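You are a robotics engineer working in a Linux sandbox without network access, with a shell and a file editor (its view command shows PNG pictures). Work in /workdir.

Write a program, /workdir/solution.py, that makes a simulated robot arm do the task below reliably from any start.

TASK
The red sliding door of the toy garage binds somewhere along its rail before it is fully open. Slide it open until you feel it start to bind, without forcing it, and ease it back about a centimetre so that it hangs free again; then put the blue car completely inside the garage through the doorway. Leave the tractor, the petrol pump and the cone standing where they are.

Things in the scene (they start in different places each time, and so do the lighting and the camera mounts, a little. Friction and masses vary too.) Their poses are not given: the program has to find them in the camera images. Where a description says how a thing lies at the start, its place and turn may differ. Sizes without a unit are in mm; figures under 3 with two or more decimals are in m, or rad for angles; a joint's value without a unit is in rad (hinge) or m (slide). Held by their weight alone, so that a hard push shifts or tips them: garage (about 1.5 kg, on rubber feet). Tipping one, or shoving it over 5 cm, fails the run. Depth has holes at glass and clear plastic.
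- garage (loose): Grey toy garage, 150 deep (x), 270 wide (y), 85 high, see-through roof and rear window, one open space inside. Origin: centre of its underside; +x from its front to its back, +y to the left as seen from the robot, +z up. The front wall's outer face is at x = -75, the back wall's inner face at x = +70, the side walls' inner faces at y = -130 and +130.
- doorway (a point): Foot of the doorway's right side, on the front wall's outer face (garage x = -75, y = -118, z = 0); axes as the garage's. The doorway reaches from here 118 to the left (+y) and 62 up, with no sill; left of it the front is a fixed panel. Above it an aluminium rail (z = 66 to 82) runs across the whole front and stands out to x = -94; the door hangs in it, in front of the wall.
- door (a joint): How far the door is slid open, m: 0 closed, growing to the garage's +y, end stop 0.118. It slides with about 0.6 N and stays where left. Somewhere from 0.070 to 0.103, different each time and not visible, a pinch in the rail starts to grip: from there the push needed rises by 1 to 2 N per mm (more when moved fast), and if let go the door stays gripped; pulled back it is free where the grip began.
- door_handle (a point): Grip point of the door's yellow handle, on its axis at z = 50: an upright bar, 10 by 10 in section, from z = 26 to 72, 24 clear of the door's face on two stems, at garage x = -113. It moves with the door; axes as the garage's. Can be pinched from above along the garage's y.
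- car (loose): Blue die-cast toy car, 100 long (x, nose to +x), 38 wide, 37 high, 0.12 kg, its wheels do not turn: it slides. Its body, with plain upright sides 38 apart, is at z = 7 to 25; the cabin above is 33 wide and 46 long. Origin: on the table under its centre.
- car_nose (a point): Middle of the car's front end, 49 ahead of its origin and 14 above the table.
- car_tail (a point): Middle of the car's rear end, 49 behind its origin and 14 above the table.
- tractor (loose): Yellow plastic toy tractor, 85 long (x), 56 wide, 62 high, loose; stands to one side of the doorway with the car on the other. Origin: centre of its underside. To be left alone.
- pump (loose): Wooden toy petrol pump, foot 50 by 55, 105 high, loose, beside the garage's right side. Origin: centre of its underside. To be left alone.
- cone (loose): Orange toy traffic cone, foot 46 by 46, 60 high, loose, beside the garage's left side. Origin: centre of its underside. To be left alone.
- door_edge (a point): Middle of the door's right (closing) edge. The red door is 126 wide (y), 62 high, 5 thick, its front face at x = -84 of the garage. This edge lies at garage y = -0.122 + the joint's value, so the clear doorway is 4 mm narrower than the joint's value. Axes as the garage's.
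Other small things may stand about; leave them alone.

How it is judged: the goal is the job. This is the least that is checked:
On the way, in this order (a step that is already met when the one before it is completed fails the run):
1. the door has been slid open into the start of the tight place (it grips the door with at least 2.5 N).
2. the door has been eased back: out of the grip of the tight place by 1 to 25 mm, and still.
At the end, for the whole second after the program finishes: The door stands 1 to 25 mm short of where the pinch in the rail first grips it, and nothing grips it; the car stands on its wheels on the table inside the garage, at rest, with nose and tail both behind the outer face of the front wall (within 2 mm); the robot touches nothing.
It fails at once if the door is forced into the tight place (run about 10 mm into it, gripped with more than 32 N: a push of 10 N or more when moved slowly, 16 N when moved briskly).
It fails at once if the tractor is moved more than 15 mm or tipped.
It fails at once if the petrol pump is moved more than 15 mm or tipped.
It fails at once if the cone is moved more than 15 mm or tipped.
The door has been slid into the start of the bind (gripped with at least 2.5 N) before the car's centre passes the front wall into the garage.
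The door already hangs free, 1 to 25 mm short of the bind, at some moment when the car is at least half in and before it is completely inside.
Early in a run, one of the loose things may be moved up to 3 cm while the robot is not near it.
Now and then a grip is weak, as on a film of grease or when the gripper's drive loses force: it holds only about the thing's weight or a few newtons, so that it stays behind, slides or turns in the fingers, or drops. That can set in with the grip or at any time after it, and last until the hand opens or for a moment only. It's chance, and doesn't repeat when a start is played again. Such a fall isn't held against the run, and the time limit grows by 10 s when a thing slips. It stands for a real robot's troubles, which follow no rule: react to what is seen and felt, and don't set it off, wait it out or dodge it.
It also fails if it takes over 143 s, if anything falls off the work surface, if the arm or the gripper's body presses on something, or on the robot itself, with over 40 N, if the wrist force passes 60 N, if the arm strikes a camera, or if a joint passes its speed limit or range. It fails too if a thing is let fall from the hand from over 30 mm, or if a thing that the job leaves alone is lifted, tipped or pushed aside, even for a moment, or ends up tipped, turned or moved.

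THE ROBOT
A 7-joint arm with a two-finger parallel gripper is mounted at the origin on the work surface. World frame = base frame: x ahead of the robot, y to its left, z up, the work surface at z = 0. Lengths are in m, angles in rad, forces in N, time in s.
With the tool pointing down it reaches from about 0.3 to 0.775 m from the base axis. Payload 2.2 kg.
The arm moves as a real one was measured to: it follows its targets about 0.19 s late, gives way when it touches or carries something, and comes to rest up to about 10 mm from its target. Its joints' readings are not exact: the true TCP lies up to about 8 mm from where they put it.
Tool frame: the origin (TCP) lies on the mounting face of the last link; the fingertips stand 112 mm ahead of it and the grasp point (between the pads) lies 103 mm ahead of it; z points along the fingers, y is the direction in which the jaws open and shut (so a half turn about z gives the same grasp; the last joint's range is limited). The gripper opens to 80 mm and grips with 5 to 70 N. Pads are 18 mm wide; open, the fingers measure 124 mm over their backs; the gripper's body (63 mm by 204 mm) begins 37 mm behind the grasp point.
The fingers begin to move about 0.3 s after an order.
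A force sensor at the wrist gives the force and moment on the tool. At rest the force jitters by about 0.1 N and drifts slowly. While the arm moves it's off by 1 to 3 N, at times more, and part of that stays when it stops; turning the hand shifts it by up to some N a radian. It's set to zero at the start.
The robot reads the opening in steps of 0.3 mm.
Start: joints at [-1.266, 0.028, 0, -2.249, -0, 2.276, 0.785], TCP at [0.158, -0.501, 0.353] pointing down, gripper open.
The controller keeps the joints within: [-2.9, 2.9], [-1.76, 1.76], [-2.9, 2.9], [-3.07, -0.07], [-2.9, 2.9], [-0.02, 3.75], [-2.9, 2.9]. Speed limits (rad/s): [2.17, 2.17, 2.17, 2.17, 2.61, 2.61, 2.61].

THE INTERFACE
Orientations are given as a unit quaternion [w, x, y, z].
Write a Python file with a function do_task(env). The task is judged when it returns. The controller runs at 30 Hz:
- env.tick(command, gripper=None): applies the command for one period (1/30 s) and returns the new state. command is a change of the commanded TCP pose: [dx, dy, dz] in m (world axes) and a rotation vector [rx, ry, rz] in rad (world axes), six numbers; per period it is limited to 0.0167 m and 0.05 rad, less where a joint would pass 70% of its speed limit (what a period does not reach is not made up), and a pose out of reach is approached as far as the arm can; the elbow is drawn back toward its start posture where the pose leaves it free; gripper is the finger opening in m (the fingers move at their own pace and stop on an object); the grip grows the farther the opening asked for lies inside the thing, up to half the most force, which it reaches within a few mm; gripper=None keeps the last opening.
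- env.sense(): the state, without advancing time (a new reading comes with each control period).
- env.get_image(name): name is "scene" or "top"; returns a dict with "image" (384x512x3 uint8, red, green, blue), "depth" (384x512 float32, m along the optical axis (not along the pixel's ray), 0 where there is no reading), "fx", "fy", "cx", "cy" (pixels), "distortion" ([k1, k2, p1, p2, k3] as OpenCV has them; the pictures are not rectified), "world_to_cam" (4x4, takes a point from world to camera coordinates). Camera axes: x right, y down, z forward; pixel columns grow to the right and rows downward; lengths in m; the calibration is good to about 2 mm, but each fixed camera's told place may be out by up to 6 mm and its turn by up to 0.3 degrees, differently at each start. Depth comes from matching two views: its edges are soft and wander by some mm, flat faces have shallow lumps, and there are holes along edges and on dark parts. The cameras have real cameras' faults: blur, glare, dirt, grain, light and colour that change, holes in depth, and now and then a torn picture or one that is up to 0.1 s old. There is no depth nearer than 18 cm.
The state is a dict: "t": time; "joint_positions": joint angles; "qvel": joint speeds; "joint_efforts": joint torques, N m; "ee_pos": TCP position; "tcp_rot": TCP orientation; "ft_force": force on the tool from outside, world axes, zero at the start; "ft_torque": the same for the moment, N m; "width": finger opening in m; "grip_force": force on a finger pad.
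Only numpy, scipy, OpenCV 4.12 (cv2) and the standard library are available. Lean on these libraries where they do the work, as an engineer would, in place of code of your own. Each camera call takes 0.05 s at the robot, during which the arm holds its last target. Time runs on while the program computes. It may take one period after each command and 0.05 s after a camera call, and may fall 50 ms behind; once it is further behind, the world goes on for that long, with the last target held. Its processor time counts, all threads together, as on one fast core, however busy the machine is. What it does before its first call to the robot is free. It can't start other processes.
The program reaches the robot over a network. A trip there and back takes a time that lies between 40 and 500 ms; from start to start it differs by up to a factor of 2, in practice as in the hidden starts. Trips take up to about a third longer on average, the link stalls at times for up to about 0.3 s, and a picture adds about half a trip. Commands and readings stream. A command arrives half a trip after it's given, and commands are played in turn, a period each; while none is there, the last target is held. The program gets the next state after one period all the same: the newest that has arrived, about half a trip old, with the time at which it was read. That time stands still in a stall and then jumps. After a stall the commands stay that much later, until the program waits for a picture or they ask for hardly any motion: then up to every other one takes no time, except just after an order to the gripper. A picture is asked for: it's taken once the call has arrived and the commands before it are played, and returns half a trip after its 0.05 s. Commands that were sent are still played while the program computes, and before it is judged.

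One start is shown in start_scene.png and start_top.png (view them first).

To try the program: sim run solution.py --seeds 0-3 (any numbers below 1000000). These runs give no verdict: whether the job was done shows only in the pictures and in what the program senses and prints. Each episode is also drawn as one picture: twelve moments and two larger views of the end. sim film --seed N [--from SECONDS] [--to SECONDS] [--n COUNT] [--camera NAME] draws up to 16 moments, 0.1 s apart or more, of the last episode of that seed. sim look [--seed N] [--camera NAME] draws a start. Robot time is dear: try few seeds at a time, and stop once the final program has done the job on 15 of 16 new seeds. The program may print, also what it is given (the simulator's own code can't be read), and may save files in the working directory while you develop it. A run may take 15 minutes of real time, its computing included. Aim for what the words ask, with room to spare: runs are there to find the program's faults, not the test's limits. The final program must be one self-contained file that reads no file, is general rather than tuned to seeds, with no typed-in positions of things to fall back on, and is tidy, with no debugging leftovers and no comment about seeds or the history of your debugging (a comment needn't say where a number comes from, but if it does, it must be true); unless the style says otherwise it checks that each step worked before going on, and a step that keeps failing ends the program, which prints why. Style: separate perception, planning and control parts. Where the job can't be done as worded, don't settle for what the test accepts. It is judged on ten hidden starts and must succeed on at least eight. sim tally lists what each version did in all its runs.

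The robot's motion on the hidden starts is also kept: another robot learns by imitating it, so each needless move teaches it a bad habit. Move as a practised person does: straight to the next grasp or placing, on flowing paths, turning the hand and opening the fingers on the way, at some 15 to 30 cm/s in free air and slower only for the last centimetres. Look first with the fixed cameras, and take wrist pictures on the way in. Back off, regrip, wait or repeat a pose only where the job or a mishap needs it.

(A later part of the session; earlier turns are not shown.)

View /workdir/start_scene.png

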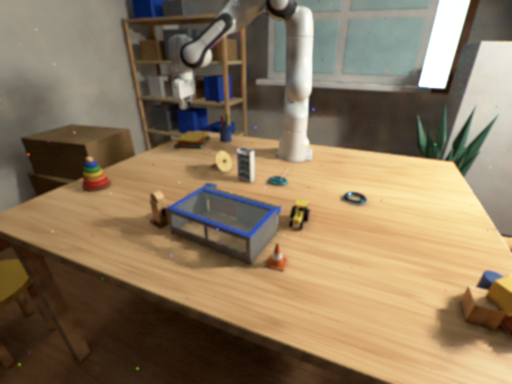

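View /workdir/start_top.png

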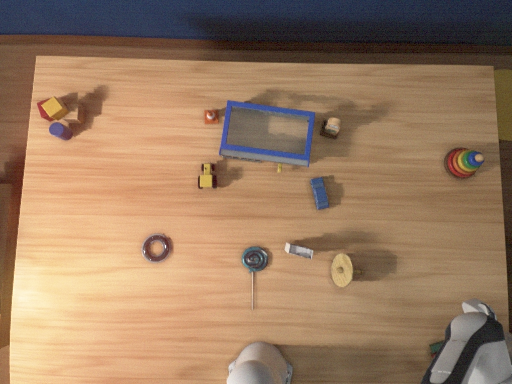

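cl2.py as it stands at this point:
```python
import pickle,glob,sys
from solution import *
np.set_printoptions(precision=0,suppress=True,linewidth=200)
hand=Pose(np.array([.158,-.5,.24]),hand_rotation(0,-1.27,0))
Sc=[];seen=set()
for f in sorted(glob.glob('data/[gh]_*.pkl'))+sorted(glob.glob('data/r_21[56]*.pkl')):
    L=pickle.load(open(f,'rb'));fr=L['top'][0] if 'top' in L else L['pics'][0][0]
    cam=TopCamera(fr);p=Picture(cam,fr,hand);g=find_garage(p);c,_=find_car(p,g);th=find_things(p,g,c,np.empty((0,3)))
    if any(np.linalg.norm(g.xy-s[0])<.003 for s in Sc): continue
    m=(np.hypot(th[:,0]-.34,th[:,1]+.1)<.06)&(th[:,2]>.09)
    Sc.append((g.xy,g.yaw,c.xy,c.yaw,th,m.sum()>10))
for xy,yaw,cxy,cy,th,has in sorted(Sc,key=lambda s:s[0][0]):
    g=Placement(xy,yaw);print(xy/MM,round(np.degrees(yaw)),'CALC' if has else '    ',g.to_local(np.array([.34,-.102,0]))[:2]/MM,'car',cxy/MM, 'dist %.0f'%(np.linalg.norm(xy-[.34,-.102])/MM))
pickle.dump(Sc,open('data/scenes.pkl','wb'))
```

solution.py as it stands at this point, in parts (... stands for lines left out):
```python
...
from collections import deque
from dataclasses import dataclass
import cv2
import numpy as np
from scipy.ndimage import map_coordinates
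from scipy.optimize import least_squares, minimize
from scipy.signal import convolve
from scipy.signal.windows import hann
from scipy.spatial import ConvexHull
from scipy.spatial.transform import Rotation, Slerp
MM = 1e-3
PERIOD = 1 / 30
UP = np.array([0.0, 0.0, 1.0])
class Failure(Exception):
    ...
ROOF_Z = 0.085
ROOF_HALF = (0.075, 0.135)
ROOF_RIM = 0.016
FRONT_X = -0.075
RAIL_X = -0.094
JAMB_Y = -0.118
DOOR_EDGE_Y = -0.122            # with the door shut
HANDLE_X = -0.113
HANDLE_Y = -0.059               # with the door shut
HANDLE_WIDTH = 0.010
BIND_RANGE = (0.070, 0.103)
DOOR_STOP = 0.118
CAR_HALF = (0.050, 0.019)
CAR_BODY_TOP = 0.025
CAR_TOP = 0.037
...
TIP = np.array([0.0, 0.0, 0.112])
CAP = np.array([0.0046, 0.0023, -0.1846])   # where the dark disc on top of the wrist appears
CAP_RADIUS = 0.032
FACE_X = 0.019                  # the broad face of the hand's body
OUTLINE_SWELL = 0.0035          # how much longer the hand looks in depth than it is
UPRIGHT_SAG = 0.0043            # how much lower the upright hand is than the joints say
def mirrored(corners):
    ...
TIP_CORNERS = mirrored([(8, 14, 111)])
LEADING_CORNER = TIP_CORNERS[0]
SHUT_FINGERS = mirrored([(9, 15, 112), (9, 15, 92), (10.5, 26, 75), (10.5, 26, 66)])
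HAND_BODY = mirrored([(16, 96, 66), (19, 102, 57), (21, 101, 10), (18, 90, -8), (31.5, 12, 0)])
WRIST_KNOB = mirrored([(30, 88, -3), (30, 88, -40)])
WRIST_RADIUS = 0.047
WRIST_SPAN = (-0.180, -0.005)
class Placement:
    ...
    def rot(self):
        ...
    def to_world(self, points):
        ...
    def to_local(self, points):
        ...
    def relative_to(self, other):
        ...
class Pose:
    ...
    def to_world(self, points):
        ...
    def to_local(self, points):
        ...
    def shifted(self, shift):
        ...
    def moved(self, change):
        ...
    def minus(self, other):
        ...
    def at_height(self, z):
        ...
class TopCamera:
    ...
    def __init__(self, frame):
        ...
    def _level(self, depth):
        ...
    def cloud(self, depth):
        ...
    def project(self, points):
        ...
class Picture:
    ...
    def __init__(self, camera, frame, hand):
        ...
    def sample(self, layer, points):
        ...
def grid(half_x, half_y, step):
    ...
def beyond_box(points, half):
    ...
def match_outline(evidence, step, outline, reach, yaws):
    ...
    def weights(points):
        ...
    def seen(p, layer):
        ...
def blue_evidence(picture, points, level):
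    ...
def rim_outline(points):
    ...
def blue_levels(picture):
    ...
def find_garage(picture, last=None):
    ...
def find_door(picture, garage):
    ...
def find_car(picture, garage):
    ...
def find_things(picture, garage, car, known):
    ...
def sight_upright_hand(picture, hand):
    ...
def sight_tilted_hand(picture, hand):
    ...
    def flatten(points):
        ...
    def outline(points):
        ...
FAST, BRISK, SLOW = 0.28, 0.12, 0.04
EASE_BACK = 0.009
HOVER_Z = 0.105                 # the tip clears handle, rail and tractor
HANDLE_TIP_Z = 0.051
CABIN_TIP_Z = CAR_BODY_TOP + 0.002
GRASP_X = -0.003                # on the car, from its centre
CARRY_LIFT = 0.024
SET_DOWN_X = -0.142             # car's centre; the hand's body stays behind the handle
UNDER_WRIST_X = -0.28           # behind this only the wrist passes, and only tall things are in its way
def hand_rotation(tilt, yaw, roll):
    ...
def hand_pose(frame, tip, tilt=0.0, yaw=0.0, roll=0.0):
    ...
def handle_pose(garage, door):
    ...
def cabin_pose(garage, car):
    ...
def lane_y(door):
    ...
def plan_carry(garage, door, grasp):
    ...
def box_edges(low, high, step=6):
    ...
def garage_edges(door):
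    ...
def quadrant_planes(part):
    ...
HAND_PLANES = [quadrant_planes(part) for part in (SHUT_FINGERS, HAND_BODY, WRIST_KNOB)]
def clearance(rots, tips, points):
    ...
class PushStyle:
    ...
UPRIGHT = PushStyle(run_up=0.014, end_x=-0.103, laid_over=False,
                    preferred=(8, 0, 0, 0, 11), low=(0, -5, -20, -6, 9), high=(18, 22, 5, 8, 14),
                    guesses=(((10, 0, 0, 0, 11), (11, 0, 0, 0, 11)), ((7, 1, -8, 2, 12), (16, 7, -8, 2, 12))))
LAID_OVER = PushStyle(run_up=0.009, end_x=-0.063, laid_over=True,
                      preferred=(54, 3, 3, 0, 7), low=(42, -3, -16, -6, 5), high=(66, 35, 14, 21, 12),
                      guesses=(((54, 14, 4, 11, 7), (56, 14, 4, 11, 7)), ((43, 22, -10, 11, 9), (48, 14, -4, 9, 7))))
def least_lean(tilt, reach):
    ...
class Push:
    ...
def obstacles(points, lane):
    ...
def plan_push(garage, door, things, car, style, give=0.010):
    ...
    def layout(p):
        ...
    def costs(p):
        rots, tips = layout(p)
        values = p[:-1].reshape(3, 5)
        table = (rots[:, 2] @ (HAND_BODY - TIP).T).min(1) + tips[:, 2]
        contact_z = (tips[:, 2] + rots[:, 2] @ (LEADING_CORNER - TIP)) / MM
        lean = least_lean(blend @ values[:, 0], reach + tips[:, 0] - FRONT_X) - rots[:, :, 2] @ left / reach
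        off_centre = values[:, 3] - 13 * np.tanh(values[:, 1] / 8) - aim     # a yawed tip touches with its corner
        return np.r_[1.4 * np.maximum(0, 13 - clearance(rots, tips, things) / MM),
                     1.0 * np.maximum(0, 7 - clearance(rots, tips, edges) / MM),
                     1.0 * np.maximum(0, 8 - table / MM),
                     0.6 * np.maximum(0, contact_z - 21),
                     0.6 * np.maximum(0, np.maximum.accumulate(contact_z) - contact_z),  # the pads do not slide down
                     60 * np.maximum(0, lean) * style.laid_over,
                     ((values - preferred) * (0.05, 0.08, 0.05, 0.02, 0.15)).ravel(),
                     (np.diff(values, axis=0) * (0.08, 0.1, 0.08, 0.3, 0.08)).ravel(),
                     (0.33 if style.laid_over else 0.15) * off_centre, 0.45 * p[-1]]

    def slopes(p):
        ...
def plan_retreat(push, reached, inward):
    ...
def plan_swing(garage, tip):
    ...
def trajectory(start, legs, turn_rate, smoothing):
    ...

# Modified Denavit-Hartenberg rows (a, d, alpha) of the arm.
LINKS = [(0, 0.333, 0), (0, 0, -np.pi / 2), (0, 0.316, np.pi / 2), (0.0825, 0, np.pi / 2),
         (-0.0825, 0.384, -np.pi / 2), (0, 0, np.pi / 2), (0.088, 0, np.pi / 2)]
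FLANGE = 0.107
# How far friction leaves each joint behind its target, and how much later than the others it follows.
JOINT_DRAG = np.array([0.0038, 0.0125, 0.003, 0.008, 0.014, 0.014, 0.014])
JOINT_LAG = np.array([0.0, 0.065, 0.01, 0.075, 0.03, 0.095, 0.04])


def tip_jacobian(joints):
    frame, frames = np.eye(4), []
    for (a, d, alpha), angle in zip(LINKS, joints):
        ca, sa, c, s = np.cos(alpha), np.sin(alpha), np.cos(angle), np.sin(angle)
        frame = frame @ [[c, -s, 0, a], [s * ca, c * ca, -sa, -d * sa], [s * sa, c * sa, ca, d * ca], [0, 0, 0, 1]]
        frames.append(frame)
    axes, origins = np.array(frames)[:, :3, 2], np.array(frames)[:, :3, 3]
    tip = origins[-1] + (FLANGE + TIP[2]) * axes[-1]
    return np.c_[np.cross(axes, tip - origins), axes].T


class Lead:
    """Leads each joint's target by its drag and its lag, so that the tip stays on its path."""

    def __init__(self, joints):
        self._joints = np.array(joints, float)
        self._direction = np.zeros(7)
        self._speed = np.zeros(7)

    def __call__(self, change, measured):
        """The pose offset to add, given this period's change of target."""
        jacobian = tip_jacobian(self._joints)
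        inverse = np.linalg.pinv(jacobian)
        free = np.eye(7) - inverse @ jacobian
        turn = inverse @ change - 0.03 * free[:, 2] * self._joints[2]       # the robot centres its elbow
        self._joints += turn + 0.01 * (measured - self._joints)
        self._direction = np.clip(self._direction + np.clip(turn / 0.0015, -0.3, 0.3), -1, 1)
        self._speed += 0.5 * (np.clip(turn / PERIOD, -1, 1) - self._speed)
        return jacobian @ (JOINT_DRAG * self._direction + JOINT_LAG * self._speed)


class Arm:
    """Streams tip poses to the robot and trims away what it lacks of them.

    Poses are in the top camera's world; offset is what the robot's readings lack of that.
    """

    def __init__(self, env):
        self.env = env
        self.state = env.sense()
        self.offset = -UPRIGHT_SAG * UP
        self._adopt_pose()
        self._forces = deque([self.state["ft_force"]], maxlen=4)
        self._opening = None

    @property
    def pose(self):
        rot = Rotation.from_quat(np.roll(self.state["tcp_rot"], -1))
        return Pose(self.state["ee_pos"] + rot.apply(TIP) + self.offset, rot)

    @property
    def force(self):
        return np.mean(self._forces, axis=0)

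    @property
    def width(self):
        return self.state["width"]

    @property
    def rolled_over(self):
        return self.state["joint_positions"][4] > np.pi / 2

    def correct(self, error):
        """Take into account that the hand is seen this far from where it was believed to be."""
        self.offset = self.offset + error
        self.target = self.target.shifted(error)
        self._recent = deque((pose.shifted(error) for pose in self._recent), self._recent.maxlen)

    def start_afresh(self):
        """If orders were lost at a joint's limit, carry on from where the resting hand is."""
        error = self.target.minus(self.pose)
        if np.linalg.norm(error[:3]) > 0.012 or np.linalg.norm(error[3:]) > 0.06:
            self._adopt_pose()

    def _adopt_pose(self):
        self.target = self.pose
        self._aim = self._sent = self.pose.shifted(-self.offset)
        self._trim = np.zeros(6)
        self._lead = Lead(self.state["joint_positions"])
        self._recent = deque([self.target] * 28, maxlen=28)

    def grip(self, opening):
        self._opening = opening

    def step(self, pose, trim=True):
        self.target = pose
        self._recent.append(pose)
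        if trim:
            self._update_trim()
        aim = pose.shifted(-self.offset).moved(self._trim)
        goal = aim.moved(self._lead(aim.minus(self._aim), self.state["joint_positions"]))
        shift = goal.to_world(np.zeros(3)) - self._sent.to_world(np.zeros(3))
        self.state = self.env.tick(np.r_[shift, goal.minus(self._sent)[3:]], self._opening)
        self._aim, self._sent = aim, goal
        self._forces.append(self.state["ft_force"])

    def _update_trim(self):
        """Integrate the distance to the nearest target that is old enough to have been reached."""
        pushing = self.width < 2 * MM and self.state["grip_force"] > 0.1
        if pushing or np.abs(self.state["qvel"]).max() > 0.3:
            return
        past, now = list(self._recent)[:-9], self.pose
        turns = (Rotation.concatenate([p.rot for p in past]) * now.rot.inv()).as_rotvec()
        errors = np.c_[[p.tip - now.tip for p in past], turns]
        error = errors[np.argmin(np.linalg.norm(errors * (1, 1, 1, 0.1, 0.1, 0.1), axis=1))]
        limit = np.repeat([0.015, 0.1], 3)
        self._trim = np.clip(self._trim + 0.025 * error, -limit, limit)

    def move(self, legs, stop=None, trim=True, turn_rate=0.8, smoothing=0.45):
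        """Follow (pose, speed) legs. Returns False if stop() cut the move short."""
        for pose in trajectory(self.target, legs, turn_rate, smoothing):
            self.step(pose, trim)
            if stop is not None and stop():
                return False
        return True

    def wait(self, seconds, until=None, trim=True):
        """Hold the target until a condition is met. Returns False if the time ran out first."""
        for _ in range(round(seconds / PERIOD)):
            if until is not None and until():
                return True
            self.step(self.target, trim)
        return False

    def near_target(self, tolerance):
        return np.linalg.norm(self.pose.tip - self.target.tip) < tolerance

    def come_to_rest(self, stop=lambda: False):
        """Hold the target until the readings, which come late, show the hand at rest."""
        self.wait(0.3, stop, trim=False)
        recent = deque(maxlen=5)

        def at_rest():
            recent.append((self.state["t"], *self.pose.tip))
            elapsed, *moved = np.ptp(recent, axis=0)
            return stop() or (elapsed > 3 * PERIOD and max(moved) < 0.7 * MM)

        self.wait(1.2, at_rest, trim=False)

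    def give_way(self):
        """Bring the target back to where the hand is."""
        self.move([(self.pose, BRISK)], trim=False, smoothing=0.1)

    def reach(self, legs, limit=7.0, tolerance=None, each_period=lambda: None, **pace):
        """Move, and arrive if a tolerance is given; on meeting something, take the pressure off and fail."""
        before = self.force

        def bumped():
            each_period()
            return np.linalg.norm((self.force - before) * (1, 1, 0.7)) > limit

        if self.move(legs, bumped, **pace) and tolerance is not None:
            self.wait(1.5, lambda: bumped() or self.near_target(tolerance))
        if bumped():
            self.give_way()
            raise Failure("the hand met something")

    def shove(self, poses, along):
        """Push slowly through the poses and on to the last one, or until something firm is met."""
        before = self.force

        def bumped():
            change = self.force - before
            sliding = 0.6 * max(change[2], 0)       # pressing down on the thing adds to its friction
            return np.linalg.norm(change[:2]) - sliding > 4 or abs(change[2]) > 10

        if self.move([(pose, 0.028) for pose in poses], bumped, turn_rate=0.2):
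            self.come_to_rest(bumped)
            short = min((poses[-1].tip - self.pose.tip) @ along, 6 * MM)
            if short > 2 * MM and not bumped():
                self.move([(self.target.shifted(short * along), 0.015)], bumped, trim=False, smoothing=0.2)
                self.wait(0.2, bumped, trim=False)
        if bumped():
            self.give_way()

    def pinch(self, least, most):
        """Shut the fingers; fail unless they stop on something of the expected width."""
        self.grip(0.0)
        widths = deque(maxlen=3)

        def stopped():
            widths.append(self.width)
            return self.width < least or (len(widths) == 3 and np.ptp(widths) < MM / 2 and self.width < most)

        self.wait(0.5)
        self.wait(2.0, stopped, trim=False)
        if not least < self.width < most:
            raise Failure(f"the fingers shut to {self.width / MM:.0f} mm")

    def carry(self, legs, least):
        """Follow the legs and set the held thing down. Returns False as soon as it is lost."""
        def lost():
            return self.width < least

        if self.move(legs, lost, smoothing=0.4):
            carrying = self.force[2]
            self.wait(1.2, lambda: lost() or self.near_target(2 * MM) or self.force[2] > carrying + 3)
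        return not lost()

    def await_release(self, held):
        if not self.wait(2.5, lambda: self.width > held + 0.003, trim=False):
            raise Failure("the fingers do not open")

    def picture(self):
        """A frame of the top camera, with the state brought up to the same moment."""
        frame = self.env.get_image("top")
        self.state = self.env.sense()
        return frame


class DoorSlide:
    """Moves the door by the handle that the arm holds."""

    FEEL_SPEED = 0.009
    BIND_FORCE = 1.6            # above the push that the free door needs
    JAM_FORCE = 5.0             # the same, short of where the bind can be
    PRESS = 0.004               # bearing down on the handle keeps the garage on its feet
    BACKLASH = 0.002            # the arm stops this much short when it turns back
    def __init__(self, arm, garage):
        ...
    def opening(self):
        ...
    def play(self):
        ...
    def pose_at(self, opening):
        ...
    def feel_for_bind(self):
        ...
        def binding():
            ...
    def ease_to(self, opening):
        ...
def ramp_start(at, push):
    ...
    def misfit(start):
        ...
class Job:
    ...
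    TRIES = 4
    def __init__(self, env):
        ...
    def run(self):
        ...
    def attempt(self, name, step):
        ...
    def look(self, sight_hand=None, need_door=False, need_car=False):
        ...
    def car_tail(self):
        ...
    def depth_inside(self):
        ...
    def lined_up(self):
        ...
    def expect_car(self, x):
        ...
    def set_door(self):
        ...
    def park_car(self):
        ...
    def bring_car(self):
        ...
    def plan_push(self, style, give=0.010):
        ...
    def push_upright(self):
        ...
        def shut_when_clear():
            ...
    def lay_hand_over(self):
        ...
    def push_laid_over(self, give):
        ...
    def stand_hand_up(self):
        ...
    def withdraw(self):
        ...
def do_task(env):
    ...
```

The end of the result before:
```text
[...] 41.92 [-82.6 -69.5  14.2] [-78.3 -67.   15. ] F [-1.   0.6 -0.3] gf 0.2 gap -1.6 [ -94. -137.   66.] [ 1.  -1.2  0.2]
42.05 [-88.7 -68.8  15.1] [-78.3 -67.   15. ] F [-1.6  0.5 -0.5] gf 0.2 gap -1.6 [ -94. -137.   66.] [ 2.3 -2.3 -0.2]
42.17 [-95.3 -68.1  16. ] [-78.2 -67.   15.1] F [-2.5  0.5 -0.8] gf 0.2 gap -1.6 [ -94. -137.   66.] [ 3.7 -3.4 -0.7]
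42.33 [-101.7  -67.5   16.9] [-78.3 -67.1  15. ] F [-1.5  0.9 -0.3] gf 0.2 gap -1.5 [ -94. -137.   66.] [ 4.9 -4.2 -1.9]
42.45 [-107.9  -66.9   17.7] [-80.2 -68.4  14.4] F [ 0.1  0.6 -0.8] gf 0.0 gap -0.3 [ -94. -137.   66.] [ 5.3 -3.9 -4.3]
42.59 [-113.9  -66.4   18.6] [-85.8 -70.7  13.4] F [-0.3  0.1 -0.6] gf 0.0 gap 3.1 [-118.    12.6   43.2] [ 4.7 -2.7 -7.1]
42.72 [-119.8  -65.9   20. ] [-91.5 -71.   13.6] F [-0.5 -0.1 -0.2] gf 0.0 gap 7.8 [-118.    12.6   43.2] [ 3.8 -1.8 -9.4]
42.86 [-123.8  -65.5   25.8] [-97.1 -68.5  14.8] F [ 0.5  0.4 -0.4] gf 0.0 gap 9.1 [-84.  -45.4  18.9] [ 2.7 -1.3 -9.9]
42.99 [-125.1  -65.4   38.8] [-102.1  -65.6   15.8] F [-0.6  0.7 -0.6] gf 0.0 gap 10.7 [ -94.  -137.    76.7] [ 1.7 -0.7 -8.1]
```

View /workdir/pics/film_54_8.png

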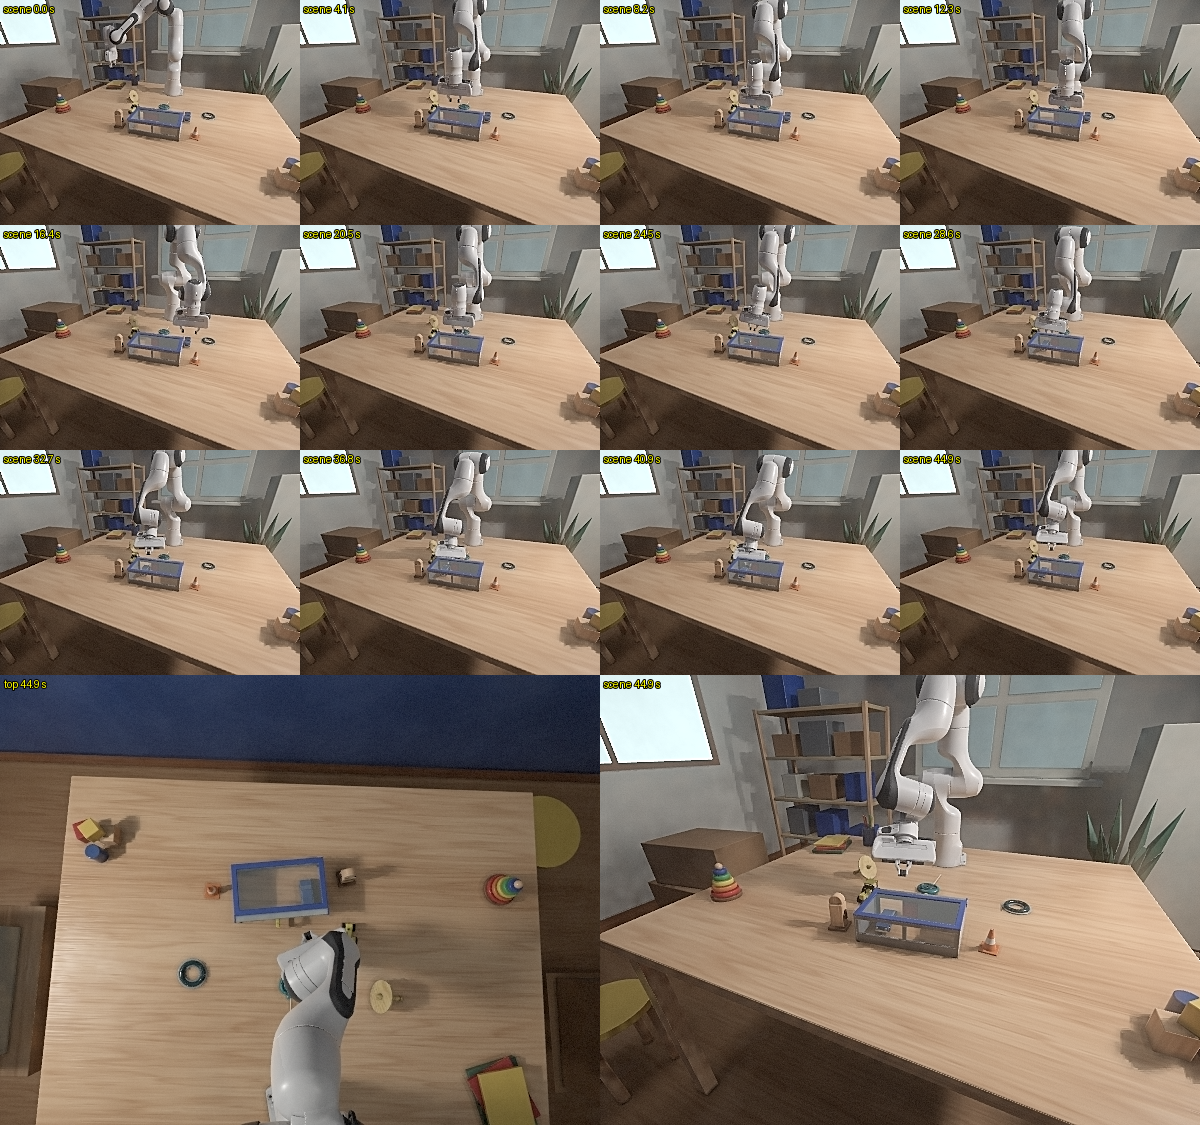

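```bash
cd /workdir && cat > cl5.py <<'E'
import pickle,glob,sys
from solution import *
np.set_printoptions(precision=0,suppress=True,linewidth=200)
Sc=pickle.load(open('data/scenes.pkl','rb'));O={'R':[],'L':[]}
for xy,yaw,cxy,cy,t,has in Sc:
    g=Placement(xy,yaw)
    for q in(.061,.085):
        a=plan_push(g,q,t,Placement(g.to_world([-.054,lane_y(q)+7*MM,0])[:2],g.yaw+.04),LAID_OVER)
        gg=clearance(np.array([p.rot.as_matrix() for p in a.poses]),np.array([p.tip for p in a.poses]),g.to_world(garage_edges(q))).min()
        O['R' if g.to_local(np.r_[cxy,0])[1]>0 else 'L'].append((a.end_x,a.thing_gap,gg))
np.set_printoptions(precision=1)
for k in O: print(k,len(O[k]),'end/thing/gar  min,10%,med',np.percentile(np.array(O[k])/MM,[0,10,50],axis=0).T.tolist().__repr__() and np.percentile(np.array(O[k])/MM,[0,10,50],axis=0).T.ravel())
E
python3 cl5.py; python3 - <<'E'
s=open('solution.py').read()
def r(a,b):
    global s
    assert s.count(a)==1,a
    s=s.replace(a,b)
r("PRESS = 0.004","PRESS = 0.003")
r("* off_centre, 0.45 * p[-1]]","* off_centre,\n                     0.45 * p[-1], 1.2 * max(0, p[-1] - 6) * style.laid_over]")
r("1.4 * np.maximum(0, 13 - clearance","1.5 * np.maximum(0, 13 - clearance")
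r('''            short = min((poses[-1].tip - self.pose.tip) @ along, 6 * MM)
            if short > 2 * MM and not bumped():
                self.move([(self.target.shifted(short * along), 0.015)], bumped, trim=False, smoothing=0.2)
''','''            short = (poses[-1].tip - self.pose.tip) @ along
            if short > 2 * MM and not bumped():
                further = self.target.shifted(min(short + STICTION, 7 * MM) * along)
                self.move([(further, 0.015)], bumped, trim=False, smoothing=0.2)
''')
r('''JOINT_LAG = np.array([0.0, 0.065, 0.01, 0.075, 0.03, 0.095, 0.04])
''','''JOINT_LAG = np.array([0.0, 0.065, 0.01, 0.075, 0.03, 0.095, 0.04])
STICTION = 0.002                # how much of a small move from rest the tip fails to make
''')
open('solution.py','w').write(s)
E
python3 cl5.py
```

```text
R 40 end/thing/gar  min,10%,med [-73.  -73.  -71.6   9.1  10.1  11.4  -3.4  -2.2  -0.1]
L 28 end/thing/gar  min,10%,med [-67.8 -67.3 -66.1  12.9  12.9  59.2   4.5   5.    5.8]
R 40 end/thing/gar  min,10%,med [-72.5 -71.6 -70.5   9.3  10.   11.5  -3.6  -2.8  -0.6]
L 28 end/thing/gar  min,10%,med [-67.7 -67.1 -66.1  12.9  12.9  59.2   4.7   4.9   5.8]
```

```bash
cd /workdir && sim run solution.py --seeds 100-103; sim tally | tail -2
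```

```text
seed 100: ran (43.72 s, 0.59 s of it while the program computed)
  peaks (forces smoothed over 0.04 s; joint_speed as a share of its limit): {'wrist_N': 5.25, 'joint_speed': 0.48}
  printed:
    Done: the door binds at 92 mm and stands at 80 mm; the car is 5 mm behind the front wall's face.
seed 101: ran (45.17 s, 0.69 s of it while the program computed)
  peaks (forces smoothed over 0.04 s; joint_speed as a share of its limit): {'wrist_N': 7.66, 'joint_speed': 0.5}
  printed:
    Done: the door binds at 100 mm and stands at 87 mm; the car is 4 mm behind the front wall's face.
seed 102: ran (45.64 s, 0.72 s of it while the program computed)
  peaks (forces smoothed over 0.04 s; joint_speed as a share of its limit): {'wrist_N': 6.47, 'joint_speed': 0.51}
  printed:
    Done: the door binds at 86 mm and stands at 72 mm; the car is 3 mm behind the front wall's face.
seed 103: ran (43.3 s, 0.61 s of it while the program computed)
  peaks (forces smoothed over 0.04 s; joint_speed as a share of its limit): {'wrist_N': 5.14, 'joint_speed': 0.56}
  printed:
    Done: the door binds at 71 mm and stands at 61 mm; the car is 6 mm behind the front wall's face.
seed 100 drawn, picture: /workdir/pics/film_58_100.png
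seed 101 drawn, picture: /workdir/pics/film_58_101.png
seed 102 drawn, picture: /workdir/pics/film_58_102.png
seed 103 drawn, picture: /workdir/pics/film_58_103.png
4 run
version 14, dev.py: 3 runs, on seeds 3,8,24; peak wrist force 12 N, highest fall 1 mm, largest shift of a thing to be left alone 0 mm
version 15, solution.py as it stands: 4 runs, on seeds 100-103; peak wrist force 8 N, highest fall 0 mm, largest shift of a thing to be left alone 0 mm
```

```bash
cd /workdir && sim run solution.py --seeds 104-107 | grep -v drawn; sim run solution.py --seeds 108-111 | grep -v drawn; sim tally | tail -1
```

View /workdir/pics/film_58_102.png

```text
seed 104: ran (42.42 s, 0.57 s of it while the program computed)
  peaks (forces smoothed over 0.04 s; joint_speed as a share of its limit): {'wrist_N': 5.15, 'joint_speed': 0.54}
  printed:
    Done: the door binds at 97 mm and stands at 85 mm; the car is 13 mm behind the front wall's face.
seed 105: ran (56.63 s, 0.81 s of it while the program computed)
  peaks (forces smoothed over 0.04 s; joint_speed as a share of its limit): {'wrist_N': 5.93, 'joint_speed': 0.44}
  printed:
    Done: the door binds at 79 mm and stands at 69 mm; the car is 3 mm behind the front wall's face.
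seed 106: ran (44.73 s, 0.83 s of it while the program computed)
  peaks (forces smoothed over 0.04 s; joint_speed as a share of its limit): {'wrist_N': 10.03, 'joint_speed': 0.47}
  printed:
    Done: the door binds at 75 mm and stands at 64 mm; the car is 4 mm behind the front wall's face.
seed 107: ran (40.5 s, 0.59 s of it while the program computed)
  peaks (forces smoothed over 0.04 s; joint_speed as a share of its limit): {'wrist_N': 7.29, 'joint_speed': 0.48}
  printed:
    Done: the door binds at 74 mm and stands at 62 mm; the car is 3 mm behind the front wall's face.
4 run
seed 108: ran (39.94 s, 0.53 s of it while the program computed)
  peaks (forces smoothed over 0.04 s; joint_speed as a share of its limit): {'wrist_N': 7.23, 'joint_speed': 0.62}
  printed:
    Done: the door binds at 74 mm and stands at 61 mm; the car is 3 mm behind the front wall's face.
seed 109: ran (45.0 s, 0.7 s of it while the program computed)
  peaks (forces smoothed over 0.04 s; joint_speed as a share of its limit): {'wrist_N': 7.69, 'joint_speed': 0.67}
  printed:
    Done: the door binds at 79 mm and stands at 68 mm; the car is 1 mm behind the front wall's face.
seed 110: ran (50.94 s, 0.78 s of it while the program computed)
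  peaks (forces smoothed over 0.04 s; joint_speed as a share of its limit): {'wrist_N': 6.86, 'joint_speed': 0.52}
  printed:
    The car stayed behind; gripping it again.
    Done: the door binds at 97 mm and stands at 86 mm; the car is 1 mm behind the front wall's face.
seed 111: ran (45.63 s, 0.62 s of it while the program computed)
  peaks (forces smoothed over 0.04 s; joint_speed as a share of its limit): {'wrist_N': 6.13, 'joint_speed': 0.46}
  printed:
    Done: the door binds at 74 mm and stands at 63 mm; the car is 5 mm behind the front wall's face.
4 run
version 15, solution.py as it stands: 12 runs, on seeds 100-111; peak wrist force 10 N, highest fall 0 mm, largest shift of a thing to be left alone 0 mm
```

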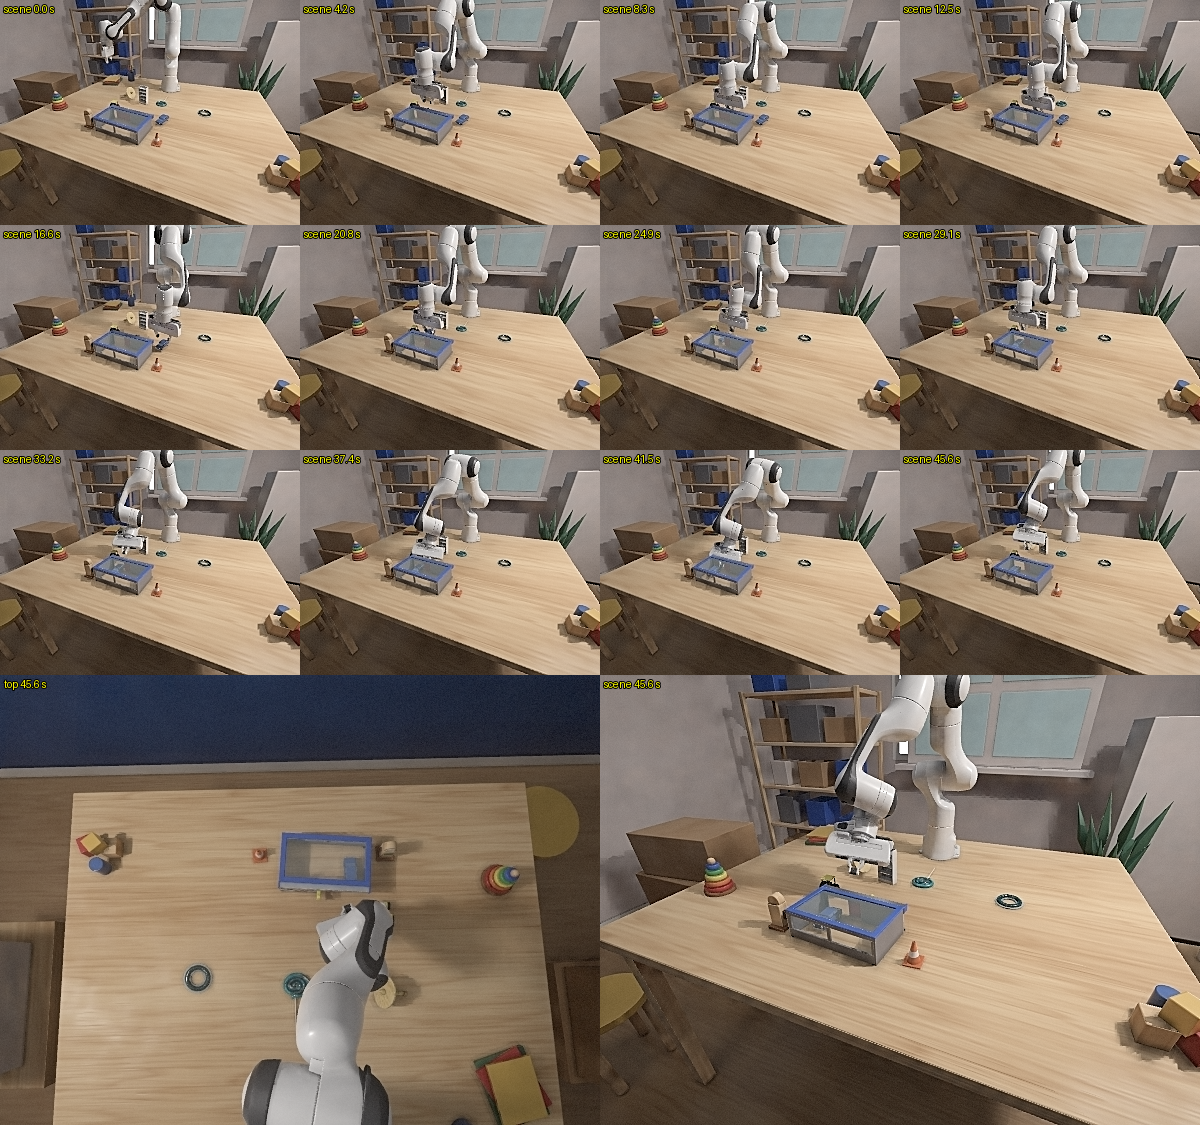

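```bash
cd /workdir && sim run solution.py --seeds 112-115 | grep -v drawn; sim tally | tail -1; python3 - <<'E'
import cv2,numpy as np,glob
T=[]
for s in range(100,116):
    im=cv2.imread(glob.glob(f'pics/film_*_{s}.png')[0])
    a=cv2.resize(im[805:975,190:430],(400,283),interpolation=cv2.INTER_CUBIC);b=cv2.resize(im[850:1010,750:1070],(400,200),interpolation=cv2.INTER_CUBIC)
    cv2.putText(a,str(s),(5,22),0,.7,(0,255,255),2);T.append(np.vstack([a,b]))
cv2.imwrite('v.png',np.vstack([np.hstack(T[i:i+4]) for i in range(0,16,4)]))
E
```

View /workdir/v.png

```text
seed 112: ran (48.16 s, 0.64 s of it while the program computed)
  peaks (forces smoothed over 0.04 s; joint_speed as a share of its limit): {'wrist_N': 5.36, 'joint_speed': 0.46}
  printed:
    The car stayed behind; gripping it again.
    The car stayed behind; gripping it again.
    Done: the door binds at 87 mm and stands at 79 mm; the car is 15 mm behind the front wall's face.
seed 113: ran (49.08 s, 0.67 s of it while the program computed)
  peaks (forces smoothed over 0.04 s; joint_speed as a share of its limit): {'wrist_N': 6.97, 'joint_speed': 0.47}
  printed:
    Done: the door binds at 103 mm and stands at 92 mm; the car is 11 mm behind the front wall's face.
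seed 114: ran (44.77 s, 0.78 s of it while the program computed)
  peaks (forces smoothed over 0.04 s; joint_speed as a share of its limit): {'wrist_N': 5.74, 'joint_speed': 0.49}
  printed:
    Done: the door binds at 91 mm and stands at 79 mm; the car is 3 mm behind the front wall's face.
seed 115: ran (46.17 s, 0.64 s of it while the program computed)
  peaks (forces smoothed over 0.04 s; joint_speed as a share of its limit): {'wrist_N': 5.42, 'joint_speed': 0.45}
  printed:
    Done: the door binds at 74 mm and stands at 62 mm; the car is 8 mm behind the front wall's face.
4 run
version 15, solution.py as it stands: 16 runs, on seeds 100-115; peak wrist force 10 N, highest fall 1 mm, largest shift of a thing to be left alone 0 mm
```

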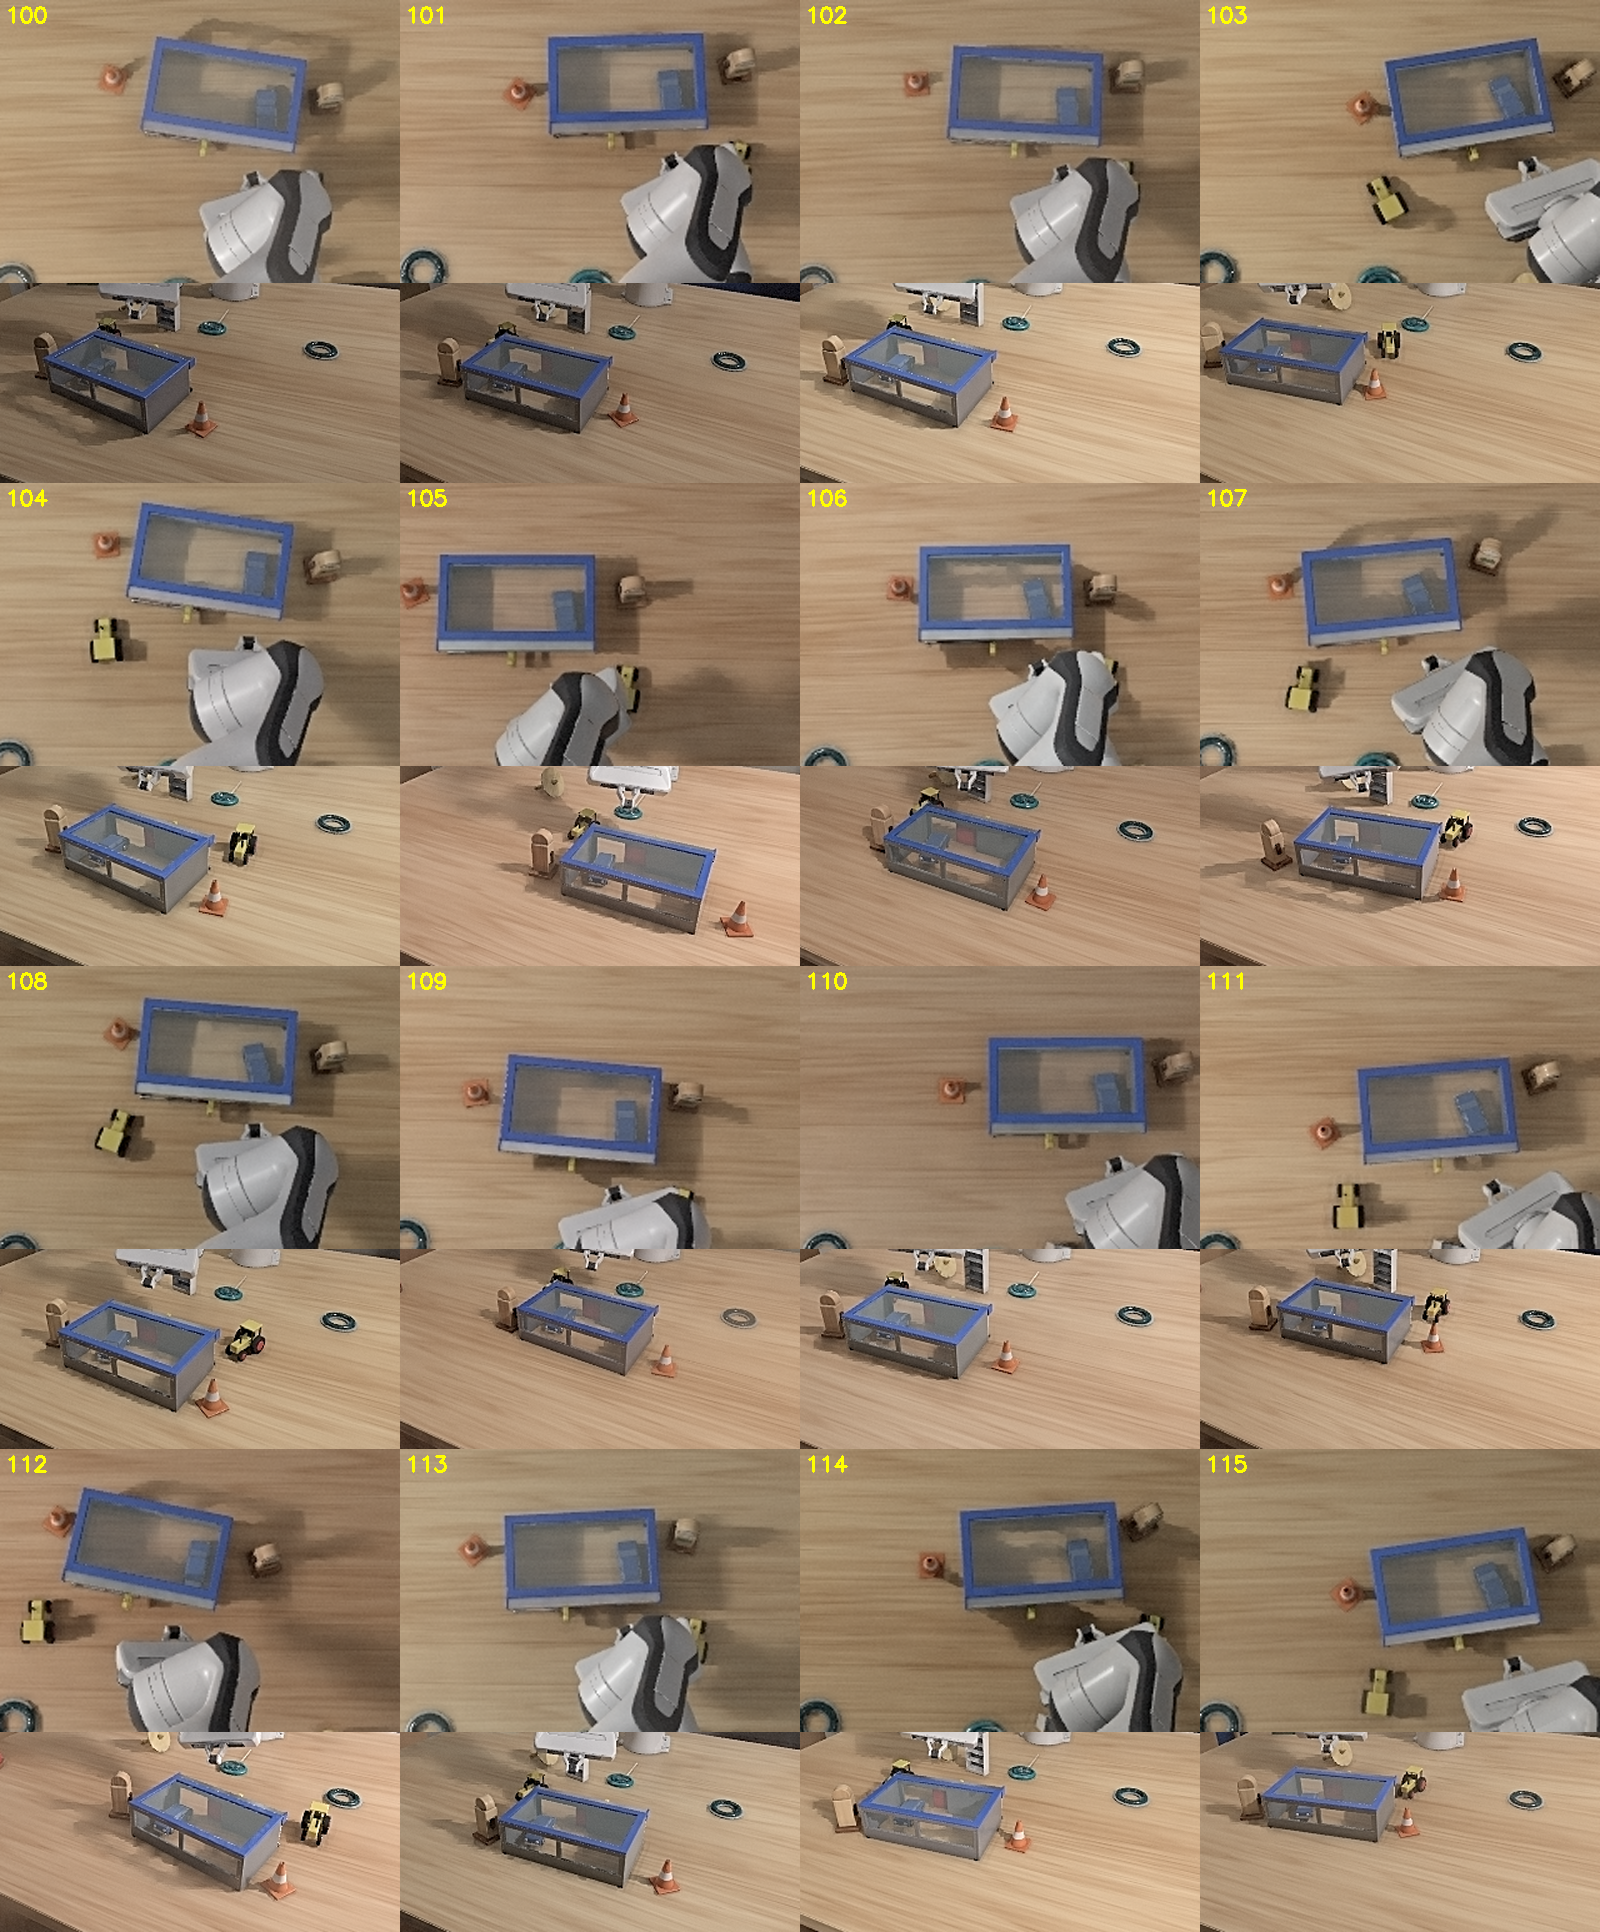

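```bash
cd /workdir && sim film --seed 105 --from 33 --to 56 --n 12 --camera top; grep -n -i -E "seed|debug|open\(|pickle" solution.py; sim tally | tail -1
```

View /workdir/pics/part_7_105.png

```text
picture: /workdir/pics/part_7_105.png
version 15, solution.py as it stands: 16 runs, on seeds 100-115; peak wrist force 10 N, highest fall 1 mm, largest shift of a thing to be left alone 0 mm
```

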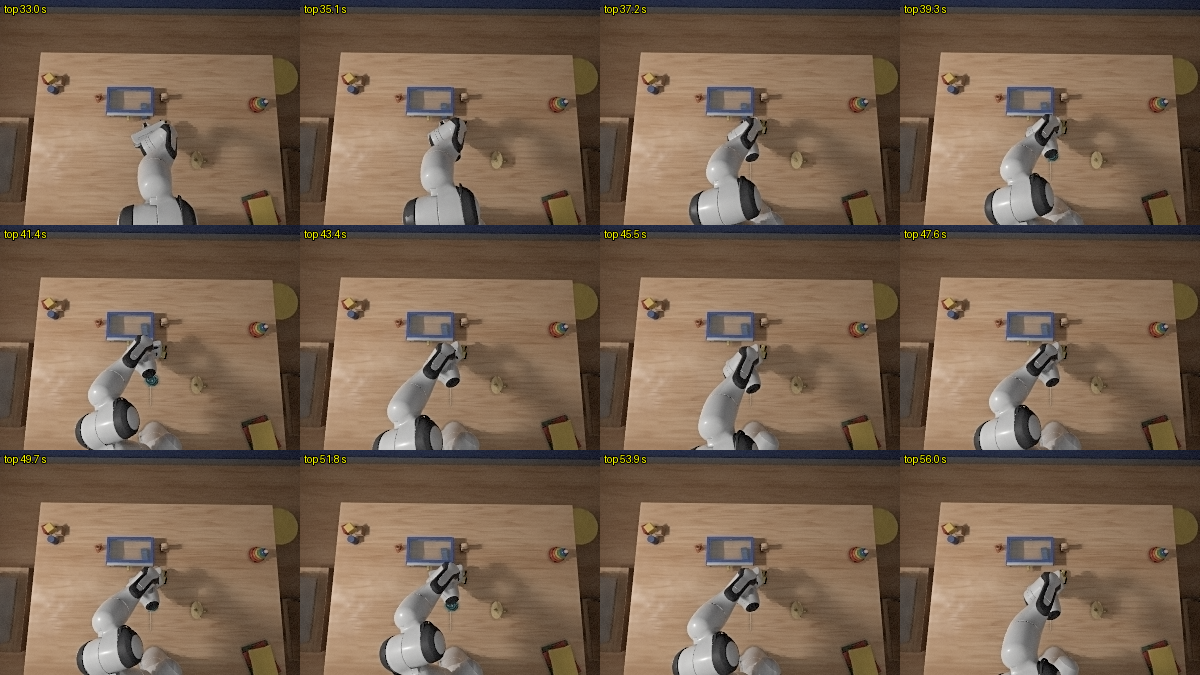

